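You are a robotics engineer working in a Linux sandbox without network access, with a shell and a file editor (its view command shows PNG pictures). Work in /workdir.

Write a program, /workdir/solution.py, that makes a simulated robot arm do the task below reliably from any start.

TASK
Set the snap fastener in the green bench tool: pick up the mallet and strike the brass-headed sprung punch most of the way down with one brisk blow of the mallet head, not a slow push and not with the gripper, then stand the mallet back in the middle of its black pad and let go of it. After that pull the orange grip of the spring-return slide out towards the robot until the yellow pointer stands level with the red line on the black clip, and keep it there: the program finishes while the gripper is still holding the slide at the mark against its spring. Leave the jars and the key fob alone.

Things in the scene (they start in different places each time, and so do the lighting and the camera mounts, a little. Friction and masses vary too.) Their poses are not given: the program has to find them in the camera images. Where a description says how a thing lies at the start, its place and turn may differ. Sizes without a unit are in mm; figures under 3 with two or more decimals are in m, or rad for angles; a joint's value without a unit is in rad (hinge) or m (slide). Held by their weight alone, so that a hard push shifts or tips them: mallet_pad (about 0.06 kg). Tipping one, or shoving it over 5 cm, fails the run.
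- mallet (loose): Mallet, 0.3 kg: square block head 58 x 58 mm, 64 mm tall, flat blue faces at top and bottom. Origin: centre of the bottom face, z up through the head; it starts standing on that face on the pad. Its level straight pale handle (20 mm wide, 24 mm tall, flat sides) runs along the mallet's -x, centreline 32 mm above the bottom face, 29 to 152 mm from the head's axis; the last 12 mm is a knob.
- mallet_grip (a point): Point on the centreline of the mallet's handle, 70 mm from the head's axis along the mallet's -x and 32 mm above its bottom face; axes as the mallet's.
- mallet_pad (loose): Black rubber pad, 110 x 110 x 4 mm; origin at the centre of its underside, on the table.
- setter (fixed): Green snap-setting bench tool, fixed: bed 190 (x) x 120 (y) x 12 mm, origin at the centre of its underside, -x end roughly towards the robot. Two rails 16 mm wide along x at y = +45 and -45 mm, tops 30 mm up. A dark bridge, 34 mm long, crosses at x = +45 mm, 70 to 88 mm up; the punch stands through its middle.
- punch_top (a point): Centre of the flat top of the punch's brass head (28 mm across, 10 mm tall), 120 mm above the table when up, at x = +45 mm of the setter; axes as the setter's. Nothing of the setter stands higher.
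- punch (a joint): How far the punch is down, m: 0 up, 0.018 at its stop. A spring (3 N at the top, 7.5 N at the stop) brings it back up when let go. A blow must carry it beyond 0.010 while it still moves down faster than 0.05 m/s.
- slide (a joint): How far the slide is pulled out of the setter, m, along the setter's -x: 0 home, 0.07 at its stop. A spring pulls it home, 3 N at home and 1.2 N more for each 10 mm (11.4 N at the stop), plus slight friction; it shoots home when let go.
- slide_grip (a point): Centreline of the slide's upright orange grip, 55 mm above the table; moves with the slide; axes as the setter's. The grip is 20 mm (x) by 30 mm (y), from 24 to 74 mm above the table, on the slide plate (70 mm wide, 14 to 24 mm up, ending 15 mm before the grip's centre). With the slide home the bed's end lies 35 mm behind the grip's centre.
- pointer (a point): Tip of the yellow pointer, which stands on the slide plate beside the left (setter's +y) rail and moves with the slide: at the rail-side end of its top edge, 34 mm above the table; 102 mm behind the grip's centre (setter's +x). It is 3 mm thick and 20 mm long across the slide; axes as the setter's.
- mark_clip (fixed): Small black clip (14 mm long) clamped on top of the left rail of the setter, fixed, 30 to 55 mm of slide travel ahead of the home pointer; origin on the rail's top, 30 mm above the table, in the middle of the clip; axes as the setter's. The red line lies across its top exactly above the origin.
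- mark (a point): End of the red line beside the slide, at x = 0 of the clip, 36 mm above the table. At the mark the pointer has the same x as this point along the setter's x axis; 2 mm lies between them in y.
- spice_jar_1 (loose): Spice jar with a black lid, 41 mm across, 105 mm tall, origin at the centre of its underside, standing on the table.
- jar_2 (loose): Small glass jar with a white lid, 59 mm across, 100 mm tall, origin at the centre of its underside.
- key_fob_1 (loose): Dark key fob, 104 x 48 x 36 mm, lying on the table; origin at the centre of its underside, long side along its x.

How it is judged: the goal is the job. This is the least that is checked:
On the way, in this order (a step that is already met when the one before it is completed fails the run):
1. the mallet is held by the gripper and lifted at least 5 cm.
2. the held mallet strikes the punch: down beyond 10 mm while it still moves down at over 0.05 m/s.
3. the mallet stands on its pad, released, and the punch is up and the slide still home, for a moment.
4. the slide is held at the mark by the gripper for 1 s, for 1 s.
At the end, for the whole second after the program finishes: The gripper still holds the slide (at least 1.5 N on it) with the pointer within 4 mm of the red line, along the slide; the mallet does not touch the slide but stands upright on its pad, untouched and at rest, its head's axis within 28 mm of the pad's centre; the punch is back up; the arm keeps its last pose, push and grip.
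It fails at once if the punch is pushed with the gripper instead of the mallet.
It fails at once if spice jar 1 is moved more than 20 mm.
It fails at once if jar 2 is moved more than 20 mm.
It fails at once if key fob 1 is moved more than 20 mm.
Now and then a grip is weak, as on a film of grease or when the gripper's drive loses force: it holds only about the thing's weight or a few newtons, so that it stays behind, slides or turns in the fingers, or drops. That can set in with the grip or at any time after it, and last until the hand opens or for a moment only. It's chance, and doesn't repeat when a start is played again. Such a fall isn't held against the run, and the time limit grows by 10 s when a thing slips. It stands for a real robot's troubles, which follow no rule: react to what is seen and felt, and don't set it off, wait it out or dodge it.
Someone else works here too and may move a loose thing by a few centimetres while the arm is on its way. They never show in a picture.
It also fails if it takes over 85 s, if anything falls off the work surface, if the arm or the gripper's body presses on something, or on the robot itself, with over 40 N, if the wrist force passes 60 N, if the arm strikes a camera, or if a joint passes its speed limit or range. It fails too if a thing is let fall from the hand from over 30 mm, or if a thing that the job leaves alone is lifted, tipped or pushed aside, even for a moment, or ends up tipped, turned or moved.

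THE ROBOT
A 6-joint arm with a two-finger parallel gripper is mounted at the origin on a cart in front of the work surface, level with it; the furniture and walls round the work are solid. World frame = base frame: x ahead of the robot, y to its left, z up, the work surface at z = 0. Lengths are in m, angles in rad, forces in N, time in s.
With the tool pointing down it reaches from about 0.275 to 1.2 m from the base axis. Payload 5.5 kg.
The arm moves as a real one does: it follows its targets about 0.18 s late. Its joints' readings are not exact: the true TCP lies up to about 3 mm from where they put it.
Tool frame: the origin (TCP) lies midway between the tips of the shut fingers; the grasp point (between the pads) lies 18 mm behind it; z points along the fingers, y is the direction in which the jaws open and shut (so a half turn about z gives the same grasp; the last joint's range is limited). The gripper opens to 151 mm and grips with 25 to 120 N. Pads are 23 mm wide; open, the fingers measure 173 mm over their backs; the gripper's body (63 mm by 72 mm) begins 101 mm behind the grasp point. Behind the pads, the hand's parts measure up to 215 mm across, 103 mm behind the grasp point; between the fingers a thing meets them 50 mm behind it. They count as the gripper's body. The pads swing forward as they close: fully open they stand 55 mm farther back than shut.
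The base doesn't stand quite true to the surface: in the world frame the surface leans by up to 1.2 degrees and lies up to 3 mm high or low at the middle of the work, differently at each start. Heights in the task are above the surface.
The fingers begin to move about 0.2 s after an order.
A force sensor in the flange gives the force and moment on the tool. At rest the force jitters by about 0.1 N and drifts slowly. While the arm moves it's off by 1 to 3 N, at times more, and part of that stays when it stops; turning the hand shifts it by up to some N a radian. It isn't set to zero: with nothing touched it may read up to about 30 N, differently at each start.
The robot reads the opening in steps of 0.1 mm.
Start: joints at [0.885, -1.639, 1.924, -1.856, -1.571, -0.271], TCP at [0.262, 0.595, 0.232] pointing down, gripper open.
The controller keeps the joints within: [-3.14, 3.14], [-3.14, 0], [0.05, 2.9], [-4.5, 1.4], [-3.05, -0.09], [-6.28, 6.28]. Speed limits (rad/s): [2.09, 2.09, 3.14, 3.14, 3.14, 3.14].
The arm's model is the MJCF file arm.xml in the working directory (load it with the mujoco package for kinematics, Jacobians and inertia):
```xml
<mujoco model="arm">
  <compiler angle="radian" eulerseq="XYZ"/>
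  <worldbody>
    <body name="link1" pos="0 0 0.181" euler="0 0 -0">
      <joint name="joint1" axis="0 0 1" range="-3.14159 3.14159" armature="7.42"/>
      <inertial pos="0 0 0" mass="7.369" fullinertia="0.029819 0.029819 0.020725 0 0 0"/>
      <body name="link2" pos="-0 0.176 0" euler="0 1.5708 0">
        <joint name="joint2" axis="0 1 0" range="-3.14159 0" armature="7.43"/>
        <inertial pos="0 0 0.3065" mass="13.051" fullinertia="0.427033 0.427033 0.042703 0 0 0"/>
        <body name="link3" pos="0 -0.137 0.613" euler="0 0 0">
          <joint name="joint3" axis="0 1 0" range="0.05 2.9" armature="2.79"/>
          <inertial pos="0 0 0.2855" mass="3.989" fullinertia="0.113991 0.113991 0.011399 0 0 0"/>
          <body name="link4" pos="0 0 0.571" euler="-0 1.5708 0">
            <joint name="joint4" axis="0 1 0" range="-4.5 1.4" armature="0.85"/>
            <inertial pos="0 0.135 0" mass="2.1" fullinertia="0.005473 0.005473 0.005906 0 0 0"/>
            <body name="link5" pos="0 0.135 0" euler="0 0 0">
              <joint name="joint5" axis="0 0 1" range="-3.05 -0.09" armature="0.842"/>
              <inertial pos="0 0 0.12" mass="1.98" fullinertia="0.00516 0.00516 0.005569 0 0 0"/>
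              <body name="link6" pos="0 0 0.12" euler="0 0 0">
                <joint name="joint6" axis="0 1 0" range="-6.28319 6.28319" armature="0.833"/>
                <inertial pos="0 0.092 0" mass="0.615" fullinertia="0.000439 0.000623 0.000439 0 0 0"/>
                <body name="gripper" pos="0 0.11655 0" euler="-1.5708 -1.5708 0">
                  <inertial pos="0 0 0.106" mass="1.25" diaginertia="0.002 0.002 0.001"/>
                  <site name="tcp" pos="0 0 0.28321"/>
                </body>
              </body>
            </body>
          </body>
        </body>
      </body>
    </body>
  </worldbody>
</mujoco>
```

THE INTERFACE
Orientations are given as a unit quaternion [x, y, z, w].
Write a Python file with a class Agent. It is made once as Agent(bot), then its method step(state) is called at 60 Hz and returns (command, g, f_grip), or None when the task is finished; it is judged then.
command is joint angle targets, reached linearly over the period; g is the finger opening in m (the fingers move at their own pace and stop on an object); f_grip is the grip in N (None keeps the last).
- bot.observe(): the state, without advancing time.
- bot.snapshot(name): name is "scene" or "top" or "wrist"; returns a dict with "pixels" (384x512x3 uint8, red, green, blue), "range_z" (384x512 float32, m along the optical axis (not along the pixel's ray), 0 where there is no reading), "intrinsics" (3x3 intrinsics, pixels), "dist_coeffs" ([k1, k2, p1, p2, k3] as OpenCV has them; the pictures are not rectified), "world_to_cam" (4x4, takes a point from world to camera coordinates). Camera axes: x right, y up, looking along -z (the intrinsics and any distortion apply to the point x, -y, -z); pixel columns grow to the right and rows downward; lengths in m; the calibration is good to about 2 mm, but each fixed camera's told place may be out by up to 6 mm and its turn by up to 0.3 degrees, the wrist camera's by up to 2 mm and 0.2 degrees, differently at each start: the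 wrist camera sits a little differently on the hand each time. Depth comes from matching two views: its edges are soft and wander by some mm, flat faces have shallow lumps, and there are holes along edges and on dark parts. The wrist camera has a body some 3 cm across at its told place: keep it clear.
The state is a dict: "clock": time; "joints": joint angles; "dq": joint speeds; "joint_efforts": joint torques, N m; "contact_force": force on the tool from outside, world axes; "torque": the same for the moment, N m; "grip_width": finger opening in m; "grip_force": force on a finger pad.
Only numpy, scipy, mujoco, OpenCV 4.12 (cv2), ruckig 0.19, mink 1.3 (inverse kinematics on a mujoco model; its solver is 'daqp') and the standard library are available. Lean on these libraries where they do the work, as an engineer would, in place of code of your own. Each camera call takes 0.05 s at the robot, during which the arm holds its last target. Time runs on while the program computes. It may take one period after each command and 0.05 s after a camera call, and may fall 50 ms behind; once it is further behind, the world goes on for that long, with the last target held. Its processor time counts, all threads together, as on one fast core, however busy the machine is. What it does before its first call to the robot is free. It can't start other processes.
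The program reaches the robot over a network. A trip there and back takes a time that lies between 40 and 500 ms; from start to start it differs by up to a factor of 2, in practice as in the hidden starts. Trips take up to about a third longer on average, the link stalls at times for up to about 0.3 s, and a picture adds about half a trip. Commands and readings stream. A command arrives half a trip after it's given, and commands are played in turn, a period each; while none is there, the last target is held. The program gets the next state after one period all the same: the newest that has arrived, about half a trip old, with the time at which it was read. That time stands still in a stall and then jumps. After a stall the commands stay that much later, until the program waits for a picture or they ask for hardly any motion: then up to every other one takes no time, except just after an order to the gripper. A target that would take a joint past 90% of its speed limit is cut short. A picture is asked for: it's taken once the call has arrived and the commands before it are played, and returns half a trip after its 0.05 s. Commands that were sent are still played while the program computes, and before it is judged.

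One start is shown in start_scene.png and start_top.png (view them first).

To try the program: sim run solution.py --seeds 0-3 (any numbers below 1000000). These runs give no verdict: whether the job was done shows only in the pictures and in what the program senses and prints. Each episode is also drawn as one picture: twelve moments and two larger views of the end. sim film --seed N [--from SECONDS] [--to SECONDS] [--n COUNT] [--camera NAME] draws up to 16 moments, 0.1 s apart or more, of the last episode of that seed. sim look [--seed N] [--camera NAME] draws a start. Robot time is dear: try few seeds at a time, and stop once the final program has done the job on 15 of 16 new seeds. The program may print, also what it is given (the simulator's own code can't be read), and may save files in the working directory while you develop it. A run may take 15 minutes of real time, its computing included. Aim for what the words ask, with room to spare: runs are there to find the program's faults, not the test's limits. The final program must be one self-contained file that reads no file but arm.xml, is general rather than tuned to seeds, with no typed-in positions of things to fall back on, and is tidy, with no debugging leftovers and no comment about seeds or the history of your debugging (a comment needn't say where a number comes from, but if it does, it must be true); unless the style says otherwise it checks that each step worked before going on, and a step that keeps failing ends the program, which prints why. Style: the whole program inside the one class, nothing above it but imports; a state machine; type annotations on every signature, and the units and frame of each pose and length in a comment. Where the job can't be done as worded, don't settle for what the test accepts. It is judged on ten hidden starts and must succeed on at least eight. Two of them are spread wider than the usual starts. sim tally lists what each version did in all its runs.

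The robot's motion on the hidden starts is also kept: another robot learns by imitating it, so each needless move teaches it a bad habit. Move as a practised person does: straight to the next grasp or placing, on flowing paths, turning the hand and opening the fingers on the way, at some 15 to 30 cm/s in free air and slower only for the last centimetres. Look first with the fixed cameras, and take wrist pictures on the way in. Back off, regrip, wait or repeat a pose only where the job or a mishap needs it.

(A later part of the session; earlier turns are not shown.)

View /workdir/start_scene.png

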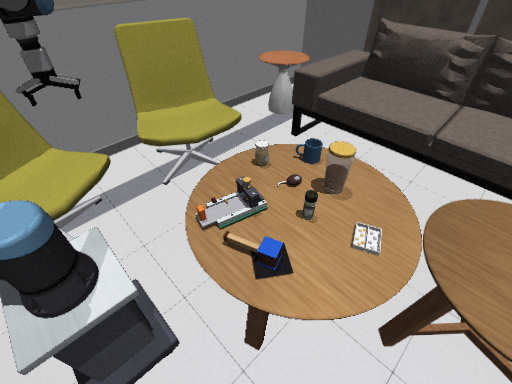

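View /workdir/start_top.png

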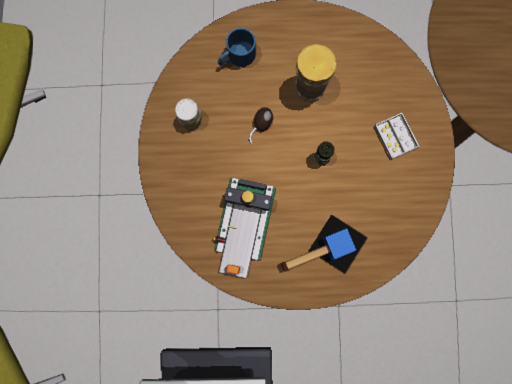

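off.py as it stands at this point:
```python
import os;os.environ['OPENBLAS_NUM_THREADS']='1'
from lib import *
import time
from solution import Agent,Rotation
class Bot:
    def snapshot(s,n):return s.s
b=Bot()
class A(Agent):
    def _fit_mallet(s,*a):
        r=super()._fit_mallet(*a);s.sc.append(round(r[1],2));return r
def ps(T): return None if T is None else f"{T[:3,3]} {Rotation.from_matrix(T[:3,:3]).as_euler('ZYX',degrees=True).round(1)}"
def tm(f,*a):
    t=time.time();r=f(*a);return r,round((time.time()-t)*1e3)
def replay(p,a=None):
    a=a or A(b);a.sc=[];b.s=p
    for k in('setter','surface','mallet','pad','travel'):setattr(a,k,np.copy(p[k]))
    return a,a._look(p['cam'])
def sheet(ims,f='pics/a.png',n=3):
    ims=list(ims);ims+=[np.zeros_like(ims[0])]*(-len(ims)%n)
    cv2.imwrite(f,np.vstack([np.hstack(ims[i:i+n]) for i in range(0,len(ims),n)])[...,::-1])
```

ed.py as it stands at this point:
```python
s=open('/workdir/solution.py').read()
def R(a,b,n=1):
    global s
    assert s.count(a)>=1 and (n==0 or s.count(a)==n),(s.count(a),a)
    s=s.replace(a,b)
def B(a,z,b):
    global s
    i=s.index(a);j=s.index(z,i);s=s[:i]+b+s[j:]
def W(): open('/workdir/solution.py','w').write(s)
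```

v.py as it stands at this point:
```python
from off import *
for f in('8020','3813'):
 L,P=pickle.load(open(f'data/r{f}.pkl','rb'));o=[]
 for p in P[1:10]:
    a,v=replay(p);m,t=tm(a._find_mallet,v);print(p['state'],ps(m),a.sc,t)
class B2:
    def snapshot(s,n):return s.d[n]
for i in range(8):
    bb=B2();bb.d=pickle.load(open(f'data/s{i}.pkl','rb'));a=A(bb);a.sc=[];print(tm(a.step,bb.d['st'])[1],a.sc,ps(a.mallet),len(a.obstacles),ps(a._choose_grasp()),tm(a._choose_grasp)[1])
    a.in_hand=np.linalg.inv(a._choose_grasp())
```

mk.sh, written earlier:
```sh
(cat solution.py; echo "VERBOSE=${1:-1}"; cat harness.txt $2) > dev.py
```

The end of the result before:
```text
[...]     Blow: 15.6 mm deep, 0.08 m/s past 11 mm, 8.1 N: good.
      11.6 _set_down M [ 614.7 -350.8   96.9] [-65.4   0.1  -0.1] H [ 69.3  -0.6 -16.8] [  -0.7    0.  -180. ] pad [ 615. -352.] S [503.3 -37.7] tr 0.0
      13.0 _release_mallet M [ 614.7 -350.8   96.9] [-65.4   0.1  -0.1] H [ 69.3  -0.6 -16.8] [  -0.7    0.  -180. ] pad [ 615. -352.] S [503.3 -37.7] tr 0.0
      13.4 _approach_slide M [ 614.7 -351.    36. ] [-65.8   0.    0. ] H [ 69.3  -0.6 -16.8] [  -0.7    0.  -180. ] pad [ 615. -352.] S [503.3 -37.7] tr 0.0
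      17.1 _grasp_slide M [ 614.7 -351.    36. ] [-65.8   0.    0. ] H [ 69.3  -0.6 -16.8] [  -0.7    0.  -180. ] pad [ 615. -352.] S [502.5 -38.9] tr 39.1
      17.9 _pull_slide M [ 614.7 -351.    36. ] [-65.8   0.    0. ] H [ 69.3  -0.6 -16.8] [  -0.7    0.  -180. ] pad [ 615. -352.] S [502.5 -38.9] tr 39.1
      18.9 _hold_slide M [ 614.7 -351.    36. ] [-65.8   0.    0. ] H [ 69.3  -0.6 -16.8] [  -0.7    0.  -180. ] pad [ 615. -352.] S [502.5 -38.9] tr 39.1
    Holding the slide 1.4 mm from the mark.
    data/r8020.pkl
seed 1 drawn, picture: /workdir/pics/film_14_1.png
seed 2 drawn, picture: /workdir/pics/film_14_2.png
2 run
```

```bash
cd /workdir; cat > tr.py <<'E'
from off import *
import sys
L,P=pickle.load(open(f'data/r{sys.argv[1]}.pkl','rb'))
t0,t1,k=map(float,sys.argv[2:5]);p=[p for p in P if p['t']<=t0+.3 and p['cam']=='wrist'][-1];a,v=replay(p);F0=None
for i,(st,q,n,g) in enumerate(L):
  if t0<=st['clock']<=t1 and i%int(k)==0:
    T=a._tool(st);F=st['contact_force']@T[:3,:3];M=st['torque']@T[:3,:3]
    if F0 is None:F0,M0=F,M
    print('%.2f'%st['clock'],n[:9],(a._tool({'joints':q})[:3,3]*1e3).round(1),(T[:3,3]*1e3).round(1),(F-F0).round(1),(M-M0).round(2),'%.1f %.0f'%(st['grip_width']*1e3,st['grip_force']))
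E
cat > sh.py <<'E'
from off import *
import sys
L,P=pickle.load(open(f'data/r{sys.argv[1]}.pkl','rb'));o=[]
for p in P[int(sys.argv[2]):int(sys.argv[3])]:
    im=p['pixels'].copy();cv2.putText(im,'%.1f %s'%(p['t'],p['state']),(5,375),0,.6,(255,0,0),2);o.append(im)
sheet(o)
E
python tr.py 4207 9.6 11.2 2; echo; python tr.py 8020 9.2 10.8 3; echo; python tr.py 4207 6.4 8.2 5;echo;  python tr.py 4207 13 14.5 8; echo; python tr.py 4207 17.8 21.5 8; python sh.py 4207 2 11
```

View /workdir/pics/a.png

```text
9.93 _strike [643.3   6.8 196.1] [642.3   6.4 197.3] [0. 0. 0.] [0. 0. 0.] 15.9 91
9.96 _strike [644.2   5.6 189.3] [642.4   6.6 197.3] [0.3 0.2 0. ] [-0.02 -0.01  0.  ] 15.9 91
9.99 _strike [645.6   3.7 178.3] [642.6   6.8 197.3] [0.2 0.4 0.4] [-0.03  0.    0.  ] 15.9 91
10.03 _strike [646.9   2.  166.8] [642.6   6.9 197.3] [0.3 0.2 0.2] [-0.03  0.   -0.  ] 15.9 91
10.06 _strike [648.    0.6 155.3] [642.7   7.  197.3] [0.4 0.1 0.1] [-0.04  0.01 -0.01] 15.9 91
10.09 _strike [648.9  -0.6 143.7] [642.7   7.  197.3] [ 0.5 -0.1 -0. ] [-0.04  0.01 -0.01] 15.9 91
10.12 _strike [649.5  -1.4 132.1] [642.8   7.1 197.2] [ 0.1  0.1 -1.1] [-0.06 -0.06 -0.  ] 15.9 91
10.16 _strike [649.8  -1.8 121.4] [643.1   6.8 196.6] [ 0.2  0.3 -2.8] [-0.07 -0.11 -0.01] 15.9 91
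10.19 _strike [649.8  -1.9 115.6] [643.7   6.4 194.8] [-0.3 -1.3 -4.5] [-0.02 -0.11 -0.02] 15.9 91
10.22 _strike [649.8  -1.9 114.8] [644.3   5.9 192.2] [ 1.  -0.5 -4.2] [ 0.03 -0.03 -0.01] 15.9 91
10.26 _strike [649.8  -1.9 114.8] [645.3   4.9 185.5] [ 0.8 -0.8 -4.1] [-0.02 -0.03 -0.01] 15.9 91
10.28 _strike [649.8  -1.9 114.8] [645.9   4.1 180.6] [ 1.3 -0.6 -3.2] [-0.05 -0.03 -0.01] 15.9 91
10.32 _strike [649.8  -1.9 114.8] [647.    2.8 170.8] [ 1.7 -0.1 -3.3] [-0.05  0.04 -0.01] 15.9 91
10.36 _strike [649.8  -1.9 115. ] [647.9   1.7 161.9] [ 1.6 -1.1 -1.9] [-0.03  0.09 -0.02] 15.9 91
10.38 _strike [649.8  -1.9 119.2] [648.4   1.  154.7] [ 1.2 -0.7 -0.6] [-0.02  0.14 -0.01] 15.9 91
10.43 _strike [649.8  -1.9 128.8] [648.7   0.1 143.3] [ 0.8 -0.5  1.6] [-0.04  0.11 -0.02] 15.9 91
10.45 _strike [649.8  -1.9 140.5] [648.7  -0.3 137.3] [ 0.7 -0.7  1.6] [-0.07  0.05 -0.02] 15.9 91
10.48 _strike [649.8  -1.9 150.3] [648.7  -0.6 130.9] [ 0.4 -1.3 -1.5] [ 0.13 -0.13 -0.04] 15.9 92
10.53 _carry_ba [649.   -3.  159.5] [648.9  -1.  125.4] [-0.7 -0.  -2.8] [ 0.02 -0.24 -0.02] 15.9 92
10.56 _carry_ba [646.6  -6.4 167.8] [649.2  -1.2 122.3] [-0.6 -0.2 -3.5] [-0.   -0.28 -0.01] 15.9 92
10.59 _carry_ba [642.9 -11.6 174.6] [649.3  -1.4 120.3] [-0.5 -1.1 -3.6] [ 0.1  -0.26 -0.03] 15.9 92
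10.62 _carry_ba [638.4 -17.8 179.9] [649.3  -1.5 119.6] [ 0.2 -1.9 -1.8] [ 0.45 -0.02 -0.08] 15.9 92
10.66 _carry_ba [633.5 -24.6 184.1] [649.1  -1.5 121. ] [ 0.7 -1.2 -1.2] [ 0.32  0.3  -0.07] 15.9 92
10.69 _carry_ba [628.4 -31.6 187.4] [649.1  -1.6 124.5] [ 0.7 -0.6 -0.6] [ 0.27  0.2  -0.06] 15.9 92
10.72 _carry_ba [623.2 -38.9 190. ] [649.2  -1.7 129.8] [ 0.1 -1.2 -0.3] [ 0.26 -0.11 -0.05] 15.9 92
10.76 _carry_ba [617.8 -46.3 192.1] [649.1  -2.  136.3] [-0.2 -2.1  1.4] [ 0.32  0.04 -0.03] 15.9 91
10.79 _carry_ba [612.5 -53.7 193.9] [648.6  -3.  143.4] [-0.7 -2.9  0.3] [ 0.36 -0.07 -0.02] 15.9 91
10.82 _carry_ba [607.1 -61.2 195.2] [647.6  -4.9 150.7] [-1.3 -3.4 -0.7] [ 0.43 -0.07 -0.03] 15.9 91
10.86 _carry_ba [601.7 -68.7 196.4] [645.8  -7.8 157.8] [-0.6 -3.3 -1.6] [ 0.42 -0.05 -0.03] 15.9 91
10.89 _carry_ba [596.2 -76.3 197.2] [643.3 -11.6 164.4] [-0.2 -2.7 -1.1] [ 0.36 -0.04 -0.03] 15.9 91
10.93 _carry_ba [590.8 -83.8 197.9] [640.2 -16.2 170.3] [ 0.6 -2.2 -1.3] [ 0.3  -0.05 -0.02] 15.9 91
10.94 _carry_ba [585.3 -91.4 198.4] [638.4 -18.8 173. ] [-0.2 -2.9 -2.4] [ 0.26 -0.04 -0.03] 15.9 91
10.98 _carry_ba [579.9 -98.9 198.7] [633.3 -25.9 178.8] [ 0.6 -1.6 -2.1] [ 0.18 -0.03 -0.02] 15.9 91
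11.03 _carry_ba [ 574.4 -106.5  198.9] [627.7 -33.8 183.5] [-0.1 -0.8 -1.4] [ 0.11 -0.03 -0.03] 15.9 91
11.06 _carry_ba [ 569.  -114.1  199. ] [622.9 -40.4 186.7] [-0.7 -0.5 -1.7] [ 0.07 -0.02 -0.02] 15.9 91
11.09 _carry_ba [ 563.5 -121.6  199. ] [618.  -47.3 189.2] [ 0.2  0.2 -1.2] [ 0.04 -0.02 -0.01] 15.9 91
11.12 _carry_ba [ 558.  -129.2  199. ] [612.8 -54.4 191.4] [ 0.7 -1.1 -0.4] [ 0.02 -0.02 -0.02] 15.9 91
11.16 _carry_ba [ 552.6 -136.8  199. ] [607.6 -61.7 193.1] [ 0.6 -0.8 -0.5] [-0.    0.   -0.02] 15.9 91
11.19 _carry_ba [ 547.1 -144.3  199. ] [602.3 -68.9 194.5] [-0.2 -0.6 -1.2] [-0.02 -0.02 -0.02] 15.9 91

9.21 _wind_up [643.6 -29.3 197.6] [637.1 -60.9 197.3] [0. 0. 0.] [0. 0. 0.] 16.0 91
9.51 _strike [643.3 -29.6 193.2] [642.9 -31.5 197.3] [ 0.8  1.4 -1.3] [-0.08  0.11  0.01] 16.0 91
9.57 _strike [642.1 -30.8 177.9] [643.1 -30.5 197.3] [ 0.6  1.4 -1.6] [-0.12  0.15 -0.01] 16.0 91
9.62 _strike [640.9 -31.9 160.5] [643.3 -29.9 197.3] [ 0.5  1.6 -1.4] [-0.13  0.17  0.01] 16.0 91
9.66 _strike [640.1 -32.7 143. ] [643.3 -29.7 197.3] [ 0.9  1.2 -1.9] [-0.14  0.18  0.01] 16.0 91
9.71 _strike [639.6 -33.1 125.6] [643.4 -29.5 197.1] [ 0.7  1.3 -2.8] [-0.16  0.15  0.  ] 16.0 91
9.76 _strike [639.6 -33.2 115.6] [643.6 -29.7 195.3] [ 0.5  1.5 -4.9] [-0.11  0.2   0.01] 16.0 91
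9.82 _strike [639.6 -33.2 115. ] [643.5 -30.3 188.2] [ 0.9  1.4 -4. ] [-0.08  0.21  0.01] 16.0 91
9.87 _strike [639.6 -33.2 115. ] [643.1 -31.  177.6] [ 0.4  1.1 -3.4] [-0.12  0.24  0.01] 16.0 91
9.91 _strike [639.6 -33.2 115. ] [642.5 -31.6 166.7] [ 1.7  1.4 -3. ] [-0.16  0.23  0.  ] 16.0 91
9.96 _strike [639.6 -33.2 119.4] [641.7 -32.2 152.3] [ 2.1  1.6 -0.6] [-0.12  0.27 -0.  ] 16.0 91
10.02 _strike [639.6 -33.2 134.8] [640.4 -32.5 137.2] [-0.3  1.8  1.3] [-0.19  0.21  0.01] 16.0 91
10.07 _strike [639.6 -33.2 150.5] [639.8 -32.7 128.5] [ 0.5  0.9 -3.4] [ 0.11  0.3  -0.03] 16.0 92
10.12 _carry_ba [638.9 -36.2 164. ] [639.7 -32.9 123.2] [ 0.6  0.4 -4.4] [ 0.13  0.18 -0.04] 16.0 92
10.17 _carry_ba [637.2 -44.5 175. ] [639.6 -33.  120.2] [ 0.4 -0.  -4.8] [ 0.35  0.42 -0.06] 16.0 92
10.22 _carry_ba [634.8 -55.9 182.7] [639.4 -33.  120.4] [ 1.2  0.4 -3. ] [ 0.22  0.67 -0.04] 16.0 92
10.27 _carry_ba [632.2 -68.6 188.1] [639.1 -33.  124.9] [ 1.5  0.7 -1.7] [ 0.06  0.64 -0.01] 16.0 92
10.32 _carry_ba [629.4 -81.7 191.8] [639.1 -33.3 133.3] [-0.2  0.3 -0.7] [-0.01  0.03 -0.  ] 16.0 91
10.37 _carry_ba [626.6 -95.2 194.5] [639.  -34.6 143.7] [-0.4  0.7 -0.7] [ 0.07 -0.13 -0.01] 16.0 91
10.41 _carry_ba [ 623.8 -108.8  196.4] [638.7 -37.4 152.8] [-1.2 -0.  -1.7] [ 0.12 -0.16  0.  ] 16.0 91
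10.46 _carry_ba [ 621.  -122.4  197.7] [637.8 -43.3 163.2] [-1.5  0.1 -2.8] [ 0.11 -0.1   0.01] 16.0 91
10.52 _carry_ba [ 618.1 -136.1  198.5] [636.  -53.  173.4] [-1.1 -0.5 -2.8] [ 0.04 -0.01  0.01] 16.0 91
10.57 _carry_ba [ 615.3 -149.8  198.9] [634.  -63.3 180.3] [-0.4  0.3 -1.6] [-0.02  0.05  0.01] 16.0 91
10.62 _carry_ba [ 612.4 -163.5  199. ] [631.6 -74.8 185.6] [-0.4 -0.1 -1.8] [-0.07  0.11  0.01] 16.0 91
10.67 _carry_ba [ 609.6 -177.2  198.4] [629.1 -87.  189.7] [-0.3  0.1 -1.5] [-0.1   0.15  0.01] 16.0 91
10.72 _carry_ba [ 606.7 -190.8  197. ] [626.4 -99.9 192.7] [-0.7  0.  -1.9] [-0.12  0.17  0.01] 16.0 91
10.77 _carry_ba [ 603.9 -204.3  194.5] [ 623.6 -113.   194.8] [ 0.   0.4 -1.9] [-0.14  0.19  0.02] 16.0 91

6.43 _grasp_ma [ 403.9 -338.1   18.2] [ 403.9 -338.    19.8] [0. 0. 0.] [0. 0. 0.] 64.0 0
6.53 _grasp_ma [ 403.9 -338.1   18.2] [ 403.9 -338.1   18.8] [1.  0.5 0. ] [-0.    0.01  0.  ] 64.0 0
6.61 _grasp_ma [ 403.9 -338.1   18.2] [ 403.9 -338.1   18.5] [0.6 0.1 0.1] [ 0.    0.01 -0.  ] 64.0 0
6.69 _grasp_ma [ 403.9 -338.1   18.2] [ 403.9 -338.1   18.3] [ 0.5  0.1 -0.5] [ 0.    0.01 -0.01] 64.0 0
6.78 _grasp_ma [ 403.9 -338.1   18.2] [ 403.9 -338.1   18.3] [ 0.7  0.1 -0.2] [-0.    0.02 -0.01] 61.4 0
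6.85 _grasp_ma [ 403.9 -338.1   18.2] [ 403.9 -338.1   18.3] [ 0.6  0.1 -0.2] [-0.    0.02 -0.01] 49.7 0
6.94 _grasp_ma [ 403.9 -338.1   18.2] [ 403.9 -338.1   18.2] [ 0.6 -0.1  0. ] [ 0.    0.02 -0.  ] 35.0 0
7.03 _grasp_ma [ 403.9 -338.1   18.2] [ 403.9 -338.2   18.2] [-1.8  4.4 -0.3] [-0.92 -0.52 -0.01] 21.7 0
7.11 _wind_up [ 403.9 -338.1   18.2] [ 403.8 -338.3   18.5] [ -9.9   0.3 -17.2] [-0.18 -3.62  0.16] 16.1 90
7.19 _wind_up [ 403.9 -338.1   19.6] [ 403.8 -338.3   18.6] [ -9.4   1.2 -15.5] [-0.24 -3.45  0.16] 16.1 90
7.28 _wind_up [ 403.9 -338.1   25.5] [ 403.8 -338.3   18.6] [ -8.8   1.  -15.1] [-0.26 -3.41  0.15] 16.1 90
7.36 _wind_up [ 403.9 -338.1   36.2] [ 403.8 -338.3   18.6] [ -7.7   1.3 -13.7] [-0.27 -2.94  0.15] 16.1 90
7.43 _wind_up [ 403.9 -338.1   51.7] [ 403.9 -338.3   19.1] [1.6 0.9 1.7] [-0.12  0.24  0.01] 15.9 91
7.53 _wind_up [ 404.1 -337.9   72.1] [ 403.7 -337.7   21.8] [-0.1  1.2  3.8] [ 0.01 -0.16  0.  ] 15.9 91
7.61 _wind_up [ 405.5 -335.9   95.1] [ 403.6 -337.6   28. ] [0.  0.6 4.8] [-0.   -0.16  0.  ] 15.9 91
7.69 _wind_up [ 408.5 -331.6  117.8] [ 403.7 -337.7   38.6] [0.5 1.1 4.4] [-0.01 -0.15 -0.01] 15.9 91
7.76 _wind_up [ 413.5 -324.2  139.3] [ 403.8 -337.7   50.5] [1.3 1.5 2.8] [-0.05 -0.14 -0.  ] 15.9 91
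7.86 _wind_up [ 421.  -313.5  158.6] [ 404.7 -337.1   73.1] [0.4 1.6 3.8] [-0.12 -0.12  0.01] 15.9 91
7.94 _wind_up [ 430.7 -299.3  174.3] [ 406.6 -335.    94.4] [1.5 1.2 1.6] [-0.17 -0.1  -0.  ] 15.9 91
8.03 _wind_up [ 442.2 -282.7  185.9] [ 410.1 -330.4  116.1] [-0.6  1.3  2.2] [-0.22 -0.1   0.01] 15.9 91
8.11 _wind_up [ 454.7 -264.5  193.3] [ 415.4 -322.9  136.8] [0.6 1.7 1.9] [-0.23 -0.09  0.  ] 15.9 91
8.19 _wind_up [ 467.7 -245.6  197.5] [ 422.9 -312.2  155.3] [-0.3  1.   2.5] [-0.21 -0.1  -0.  ] 15.9 91

13.07 _set_down [ 403.5 -343.    66.4] [ 403.3 -342.7   71. ] [0. 0. 0.] [0. 0. 0.] 15.9 91
13.20 _set_down [ 403.6 -343.    55.9] [ 403.4 -342.8   70.4] [-0.3  0.4 -0.5] [-0.   -0.01  0.  ] 15.9 91
13.33 _set_down [ 403.7 -343.    40.5] [ 403.5 -342.8   67.8] [-0.2 -0.5 -0.6] [ 0.    0.   -0.01] 15.9 91
13.45 _set_down [ 403.8 -343.    27.5] [ 403.6 -342.9   61.5] [-0.2  0.3 -1. ] [ 0.01  0.01 -0.  ] 15.9 91
13.60 _set_down [ 403.8 -343.    20.8] [ 403.7 -342.9   47.6] [-0.1  0.3  0.1] [ 0.    0.02 -0.  ] 15.9 91
13.73 _set_down [ 403.8 -343.    19.6] [ 403.6 -342.8   34.3] [-0.6 -0.2  0.9] [ 0.    0.01 -0.  ] 15.9 91
13.87 _set_down [ 403.8 -343.    19.6] [ 403.6 -342.7   25. ] [-0.4 -0.6  1.2] [ 0.01  0.02 -0.  ] 15.9 91
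14.00 _release_ [ 403.8 -343.    19.6] [ 403.6 -342.6   20.8] [-0.3 -0.1  0.5] [ 0.    0.02 -0.01] 15.9 91
14.12 _release_ [ 403.8 -343.    19.6] [ 403.6 -342.7   19.8] [-0.5 -0.3  0.1] [0.01 0.02 0.  ] 15.9 91
14.27 _release_ [ 403.8 -343.    19.6] [ 403.7 -342.7   19.4] [-0.5 -0.2  0.2] [-0.01 -0.03 -0.  ] 18.7 33

17.88 _approach [525.4 -81.   43.8] [525.7 -77.4  92.5] [0. 0. 0.] [0. 0. 0.] 64.0 0
18.02 _approach [525.4 -81.   38.2] [525.6 -80.2  70.1] [-0.4  1.   1.1] [-0.   -0.05  0.  ] 64.0 0
18.15 _grasp_sl [525.4 -81.   38. ] [525.4 -80.8  52.5] [-0.2  0.5  1.4] [ 0.01 -0.07 -0.  ] 64.0 0
18.28 _grasp_sl [525.4 -81.   38. ] [525.2 -80.9  42.5] [-0.5  0.5  1. ] [ 0.   -0.08 -0.  ] 64.0 0
18.42 _grasp_sl [525.4 -81.   38. ] [525.2 -81.   39.1] [-0.3  1.2  0.7] [ 0.01 -0.08  0.  ] 64.0 0
18.55 _grasp_sl [525.4 -81.   38. ] [525.3 -81.   38.3] [-0.4  1.2  0.8] [ 0.01 -0.08  0.01] 49.7 0
18.68 _grasp_sl [525.4 -81.   38. ] [525.4 -81.   38.1] [-0.3  0.8  0.6] [ 0.02 -0.08  0.01] 28.4 0
18.82 _pull_sli [525.3 -81.   38. ] [525.4 -81.1  38.2] [-3.1  6.1 -9.1] [-2.01 -1.2  -0.11] 18.7 44
18.95 _pull_sli [521.3 -81.7  38. ] [525.4 -81.1  38.2] [-3.2  5.6 -8.9] [-2.   -1.18 -0.12] 18.7 44
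19.08 _pull_sli [510.3 -83.5  38. ] [525.3 -81.1  38.3] [-2.7  2.3 -6.2] [-0.65 -1.06 -0.12] 18.7 44
19.22 _pull_sli [495.4 -86.   38. ] [523.3 -81.4  38.3] [-1.8 -4.1 -0.3] [ 1.53 -0.78 -0.12] 18.7 44
19.35 _pull_sli [485.1 -87.6  38. ] [515.5 -82.7  38.3] [-2.2 -5.6  1.8] [ 2.   -0.73 -0.12] 18.6 45
19.48 _pull_sli [481.8 -88.2  38. ] [503.1 -84.7  38.3] [-0.3 -5.8  4.2] [ 2.45 -0.38 -0.12] 18.6 45
19.62 _pull_sli [481.8 -88.2  38. ] [491.7 -86.7  38.4] [ 0.  -6.2  4.3] [ 2.79  0.08 -0.12] 18.6 45
19.75 _pull_sli [481.8 -88.2  38. ] [485.3 -87.8  38.4] [ 1.3 -6.8  5. ] [ 2.97  0.25 -0.12] 18.6 45
20.15 _pull_sli [481.7 -88.2  38. ] [482.6 -88.3  38.4] [ 1.4 -7.6  5.1] [ 3.12  0.33 -0.11] 18.6 45
20.28 _pull_sli [479.2 -88.6  37.8] [482.5 -88.3  38.4] [ 1.2 -7.6  4.9] [ 3.12  0.33 -0.11] 18.6 45
20.41 _pull_sli [478.5 -88.7  37.7] [482.4 -88.3  38.4] [ 1.1 -8.1  4.9] [ 3.17  0.27 -0.11] 18.6 45
20.55 _pull_sli [478.5 -88.7  37.7] [481.1 -88.5  38.3] [ 0.6 -8.3  2.6] [ 3.26  0.01 -0.12] 18.6 45
20.96 _hold_sli [478.5 -88.7  37.7] [479.5 -88.8  38.3] [ 0.2 -8.1  1.3] [ 3.3  -0.22 -0.11] 18.6 45
21.09 _hold_sli [478.5 -88.7  37.7] [479.5 -88.8  38.3] [ 0.2 -8.2  1.1] [ 3.31 -0.21 -0.11] 18.6 45
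21.23 _hold_sli [478.5 -88.7  37.7] [479.5 -88.8  38.3] [ 0.3 -8.1  1.2] [ 3.31 -0.22 -0.11] 18.6 45
21.36 _hold_sli [478.5 -88.7  37.7] [479.5 -88.8  38.3] [ 0.1 -8.2  1.3] [ 3.31 -0.21 -0.11] 18.6 45
21.48 _hold_sli [478.5 -88.7  37.7] [479.5 -88.8  38.3] [ 0.1 -8.2  1.1] [ 3.31 -0.22 -0.11] 18.6 45
```

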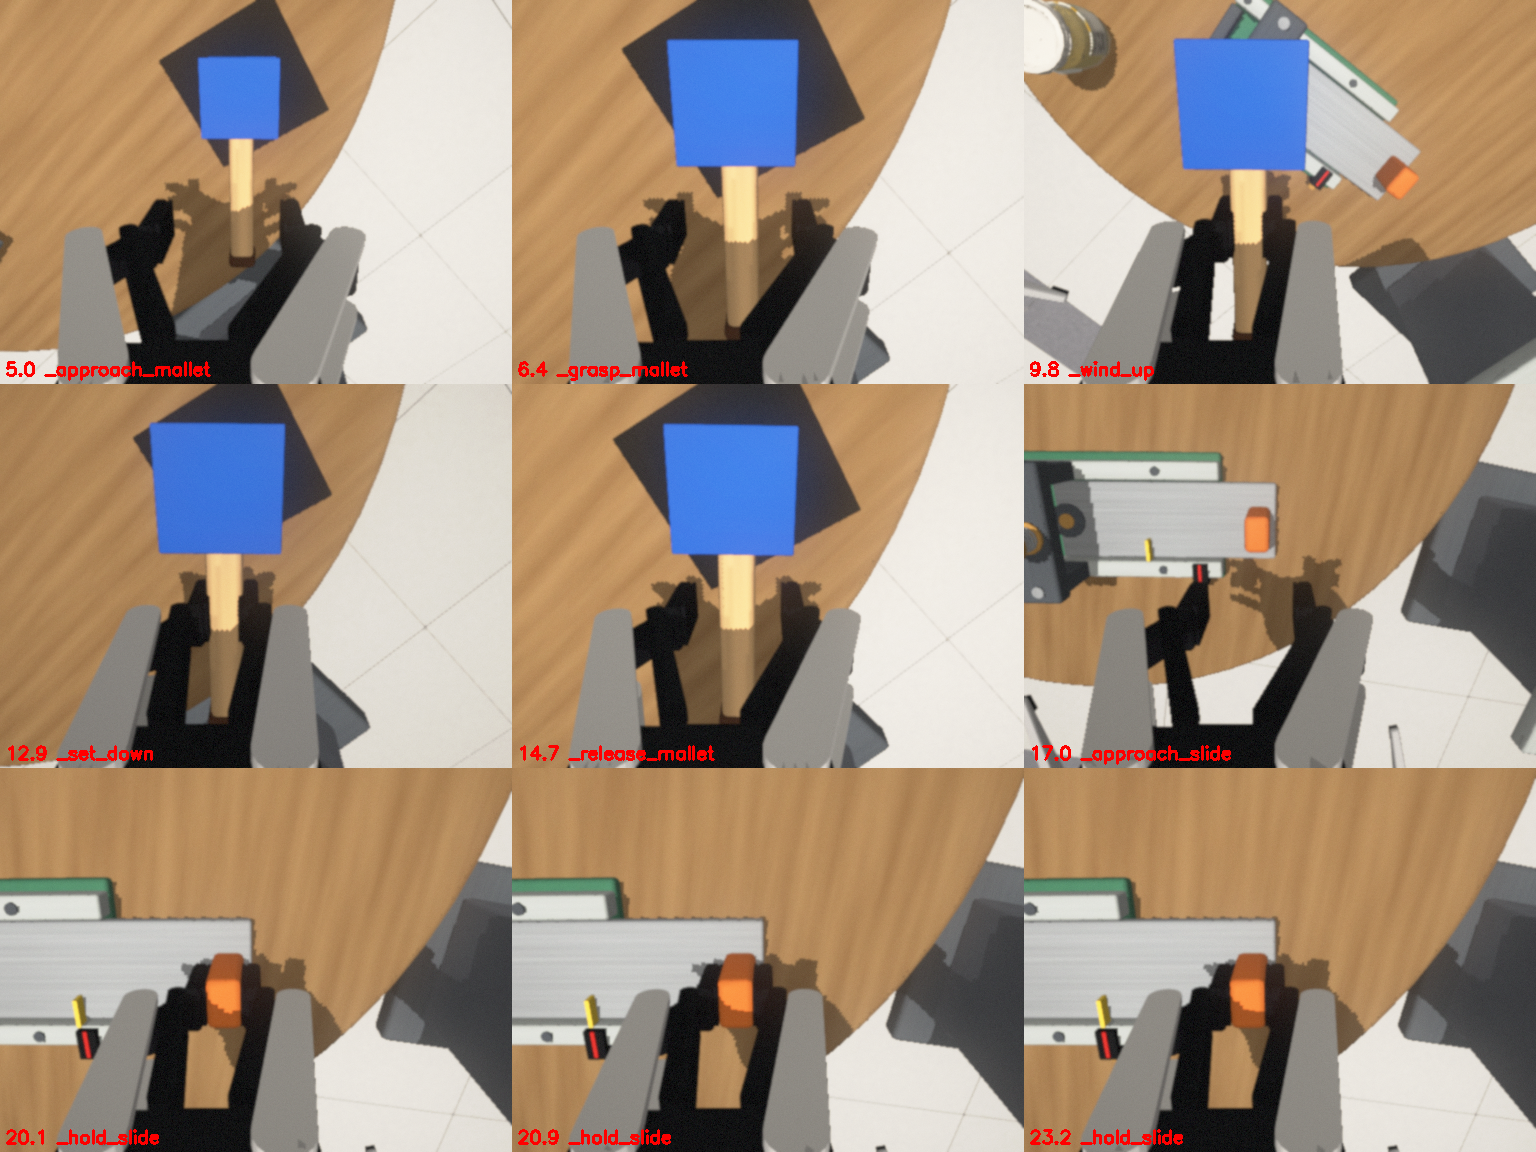

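```bash
cd /workdir; python - <<'E'
from ed import *
R('BLOW_TARGET = 0.0205','BLOW_TARGET = 0.0225');R('BLOW_DWELL = 7','BLOW_DWELL = 5')
R('''    BLOW_ACCEL = 5.0  # m/s^2
''','''    BLOW_ACCEL = 5.0  # m/s^2
    SWUNG_MASS = 1.55  # kg, gripper and mallet
''')
R('''    BUMP =''','''    SLIDE_LEAD = 0.002  # m; gripping draws the slide out this far instead of pressing it home
    SLIDE_GIVE = 0.0013  # m that arm and fingers yield to the slide's spring
    BUMP =''')
R('''        # Erring towards the robot draws the slide out rather than pressing it on its stop.
''','');R('_on_slide(0.002)','_on_slide(self.SLIDE_LEAD)',2)
R('''        if (yield from self._move([self._on_slide(self.travel)], 0.12''','''        goal = self._on_slide(self.travel + self.SLIDE_GIVE)  # tool pose
        if (yield from self._move([goal], 0.12''')
R('''        return self._pointing_down(point, self._yaw(self.setter) + side)
''','''        jaws = self._pointing_down(point, self._yaw(self.setter) + side)  # pose
        return jaws @ self._pose(np.eye(3), [0.0, -self.jaw_offset, 0.0])
''')
R('''        self.start = np.eye(4)''','''        self.jaw_offset = 0.0  # m along tool y at which the wrist camera sees the jaws' middle
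        self.start = np.eye(4)''')
R('''        return "strike"
''','''        self.jaw_offset = float(np.clip(self.in_hand[1, 3], -0.003, 0.003))
        return "strike"
''')
R('''        self.struck = False

''','''        self.blow_force = 0.0  # N with which the punch's spring met the last blow
        self.struck = False

''')
B('''        push = np.array([self._moment''','''    # ---------------------------------------------------------------- motion''','''        lift = np.array([s["contact_force"][2] for s in states])  # N, world z
        push = lift - np.median(lift[:8]) - self.SWUNG_MASS * np.gradient(speed, clock)  # N
        fastest = speed[deep].max(initial=0.0)  # m/s
        self.blow_force = float(push[deep].mean()) if deep.any() else 0.0
        self.struck = bool(fastest > 0.06 and self.blow_force > 3.0)
        print(f"Blow: {depth[over].max(initial=0.0) * 1e3:.1f} mm deep, {fastest:.2f} m/s past "
              f"11 mm, {self.blow_force:.1f} N: {'good' if self.struck else 'too weak'}.")
        if not self.struck:
            self.trouble = "the blow was too weak"

    def _doubt_blow(self) -> None:
        """After a slip the hand's path proves nothing: only the spring's full force counts."""
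        if self.struck and self.blow_force < 5.8:
            self.struck, self.trouble = False, "the mallet may have slipped during the blow"

''')
R('''        speed = np.gradient(depth, [s["clock"] for s in states])  # m/s
''','''        clock = [s["clock"] for s in states]  # s
        speed = np.gradient(depth, clock)  # m/s
''')
R('''            self.mallet = self._tool() @ self.in_hand
''','''            self.mallet = self._tool() @ self.in_hand
            self._doubt_blow()
''')
R('''        view = self._look("wrist")
        self._see_held_mallet(view)
''','''        view, before = self._look("wrist"), self.in_hand
        if not (self._see_held_mallet(view) and self._close_to(before, self.in_hand, 0.003, 0.05)):
            self._doubt_blow()
''')
R('''            self.pad = self._find_pad(view, self.pad)
        self.in_hand''','''            shift = self._find_pad(view, self.pad) - self.pad  # m
            self.pad = self.pad + shift
            if self.visits["approach_mallet"] == 1 and np.linalg.norm(shift) < 0.016:
                # So small a shift is the fixed camera's error, which holds for all that it saw.
                self.setter[:2, 3] += shift
                self.obstacles[:, :2] += shift
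        self.in_hand''')
R('self._open(self.sensed["grip_width"] + 0.035)','self._open(max(self.OPENING, self.sensed["grip_width"] + 0.03))')
R('''        self.opening = self.OPENING
        view = self._look("wrist")
        if not self._refine''','''        view = self._look("wrist")
        if not self._refine''')
R('''        yield from self._travel(self._pointing_down(over, self._yaw(self._on_slide''','''        self.opening = max(self.opening, self.OPENING)
        yield from self._travel(self._pointing_down(over, self._yaw(self._on_slide''')
R('''        halfway = min((self.sensed["grip_width"] + width) / 2, width - 0.002)  # m''','''        enough = min(self.sensed["grip_width"] + 0.012, width - 0.002)  # m''');R('> halfway','> enough')
R('(0.002, 2.0)','(0.002, 1.6)')
R('''        blue = self._coloured(view, self.BLUE) & view.valid
        local = self._apply(np.linalg.inv(mallet), view.points[blue])  # m, mallet frame
        inner = local[np.all(abs(local - [0.0, 0.0, self.HEAD[1, 2]]) < [0.021, 0.021, 0.008], axis=1)]
        if len(inner) < 150:
            return mallet
''','''        blue = self._coloured(view, self.BLUE)
        local = self._apply(np.linalg.inv(mallet), view.points[blue])  # m, mallet frame
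        central = np.all(abs(local - [0.0, 0.0, self.HEAD[1, 2]]) < [0.021, 0.021, 0.008], axis=1)
        inner = local[central]
        if len(inner) < 150:
            return mallet
        labels = cv2.connectedComponents(blue.astype(np.uint8))[1]
        blue = labels == np.bincount(labels[blue][central]).argmax()
''')
W()
E
python v.py | head -9; sh mk.sh 0; sim run dev.py --seeds 3-8
```

```text
_survey [ 0.6249 -0.3419  0.037 ] [-64.6   5.3  -0.4] [-0.25, -0.16, -0.47, -0.25, 0.9] 90
_approach_mallet [ 0.6165 -0.3487  0.036 ] [-64.7  -0.3   0.2] [0.97] 19
_grasp_mallet [ 0.6169 -0.3475  0.036 ] [-65.5  -0.2   0. ] [0.97] 25
_wind_up [ 0.67   -0.1025  0.214 ] [-66.2  -0.1   0. ] [0.91] 23
_set_down [ 0.6146 -0.3506  0.0969] [-65.6   0.1  -0.1] [0.88] 24
_release_mallet [ 0.6146 -0.3511  0.036 ] [-65.8  -0.1   0.2] [0.94] 24
_approach_slide None [] 1
_hold_slide None [] 1
_hold_slide None [] 1
seed 3: ran (26.33 s, 0.22 s of it while the program computed)
  peaks (forces smoothed over 0.04 s; joint_speed as a share of its limit): {'wrist_N': 27.83, 'joint_speed': 0.37}
  printed:
    8.8 s: the mallet slipped as it was lifted; next: release_mallet
    Blow: 16.0 mm deep, 0.10 m/s past 11 mm, 4.8 N: good.
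    Holding the slide 0.4 mm from the mark.
    data/r3993.pkl
seed 4: ran (30.72 s, 1.53 s of it while the program computed)
  peaks (forces smoothed over 0.04 s; joint_speed as a share of its limit): {'wrist_N': 14.95, 'joint_speed': 0.34}
  printed:
    6.5 s: the mallet is not between the fingers; next: approach_mallet
    9.3 s: the mallet is not between the fingers; next: approach_mallet
    Blow: 15.1 mm deep, 0.08 m/s past 11 mm, 3.8 N: good.
    19.8 s: the mallet is not seen after letting go; next: search_mallet
    Holding the slide 0.4 mm from the mark.
    data/r7215.pkl
seed 5: ran (22.43 s, 0.19 s of it while the program computed)
  peaks (forces smoothed over 0.04 s; joint_speed as a share of its limit): {'wrist_N': 15.79, 'joint_speed': 0.31}
  printed:
    Blow: 15.8 mm deep, 0.11 m/s past 11 mm, 4.5 N: good.
    Holding the slide 0.4 mm from the mark.
    data/r6236.pkl
seed 6: ran (22.67 s, 0.13 s of it while the program computed)
  peaks (forces smoothed over 0.04 s; joint_speed as a share of its limit): {'wrist_N': 18.29, 'joint_speed': 0.38}
  printed:
    Blow: 15.1 mm deep, 0.11 m/s past 11 mm, 5.1 N: good.
    Holding the slide 0.1 mm from the mark.
    data/r316.pkl
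seed 7: ran (22.3 s, 0.12 s of it while the program computed)
  peaks (forces smoothed over 0.04 s; joint_speed as a share of its limit): {'wrist_N': 18.0, 'joint_speed': 0.33}
  printed:
    Blow: 16.0 mm deep, 0.10 m/s past 11 mm, 5.1 N: good.
    Holding the slide 0.4 mm from the mark.
    data/r6920.pkl
seed 8: ran (25.72 s, 0.17 s of it while the program computed)
  peaks (forces smoothed over 0.04 s; joint_speed as a share of its limit): {'wrist_N': 19.72, 'joint_speed': 0.34}
  printed:
    Blow: 15.6 mm deep, 0.10 m/s past 11 mm, 4.0 N: good.
    Holding the slide 0.2 mm from the mark.
    data/r487.pkl
seed 3 drawn, picture: /workdir/pics/film_20_3.png
seed 4 drawn, picture: /workdir/pics/film_20_4.png
seed 5 drawn, picture: /workdir/pics/film_20_5.png
seed 6 drawn, picture: /workdir/pics/film_20_6.png
seed 7 drawn, picture: /workdir/pics/film_20_7.png
seed 8 drawn, picture: /workdir/pics/film_20_8.png
6 run
```

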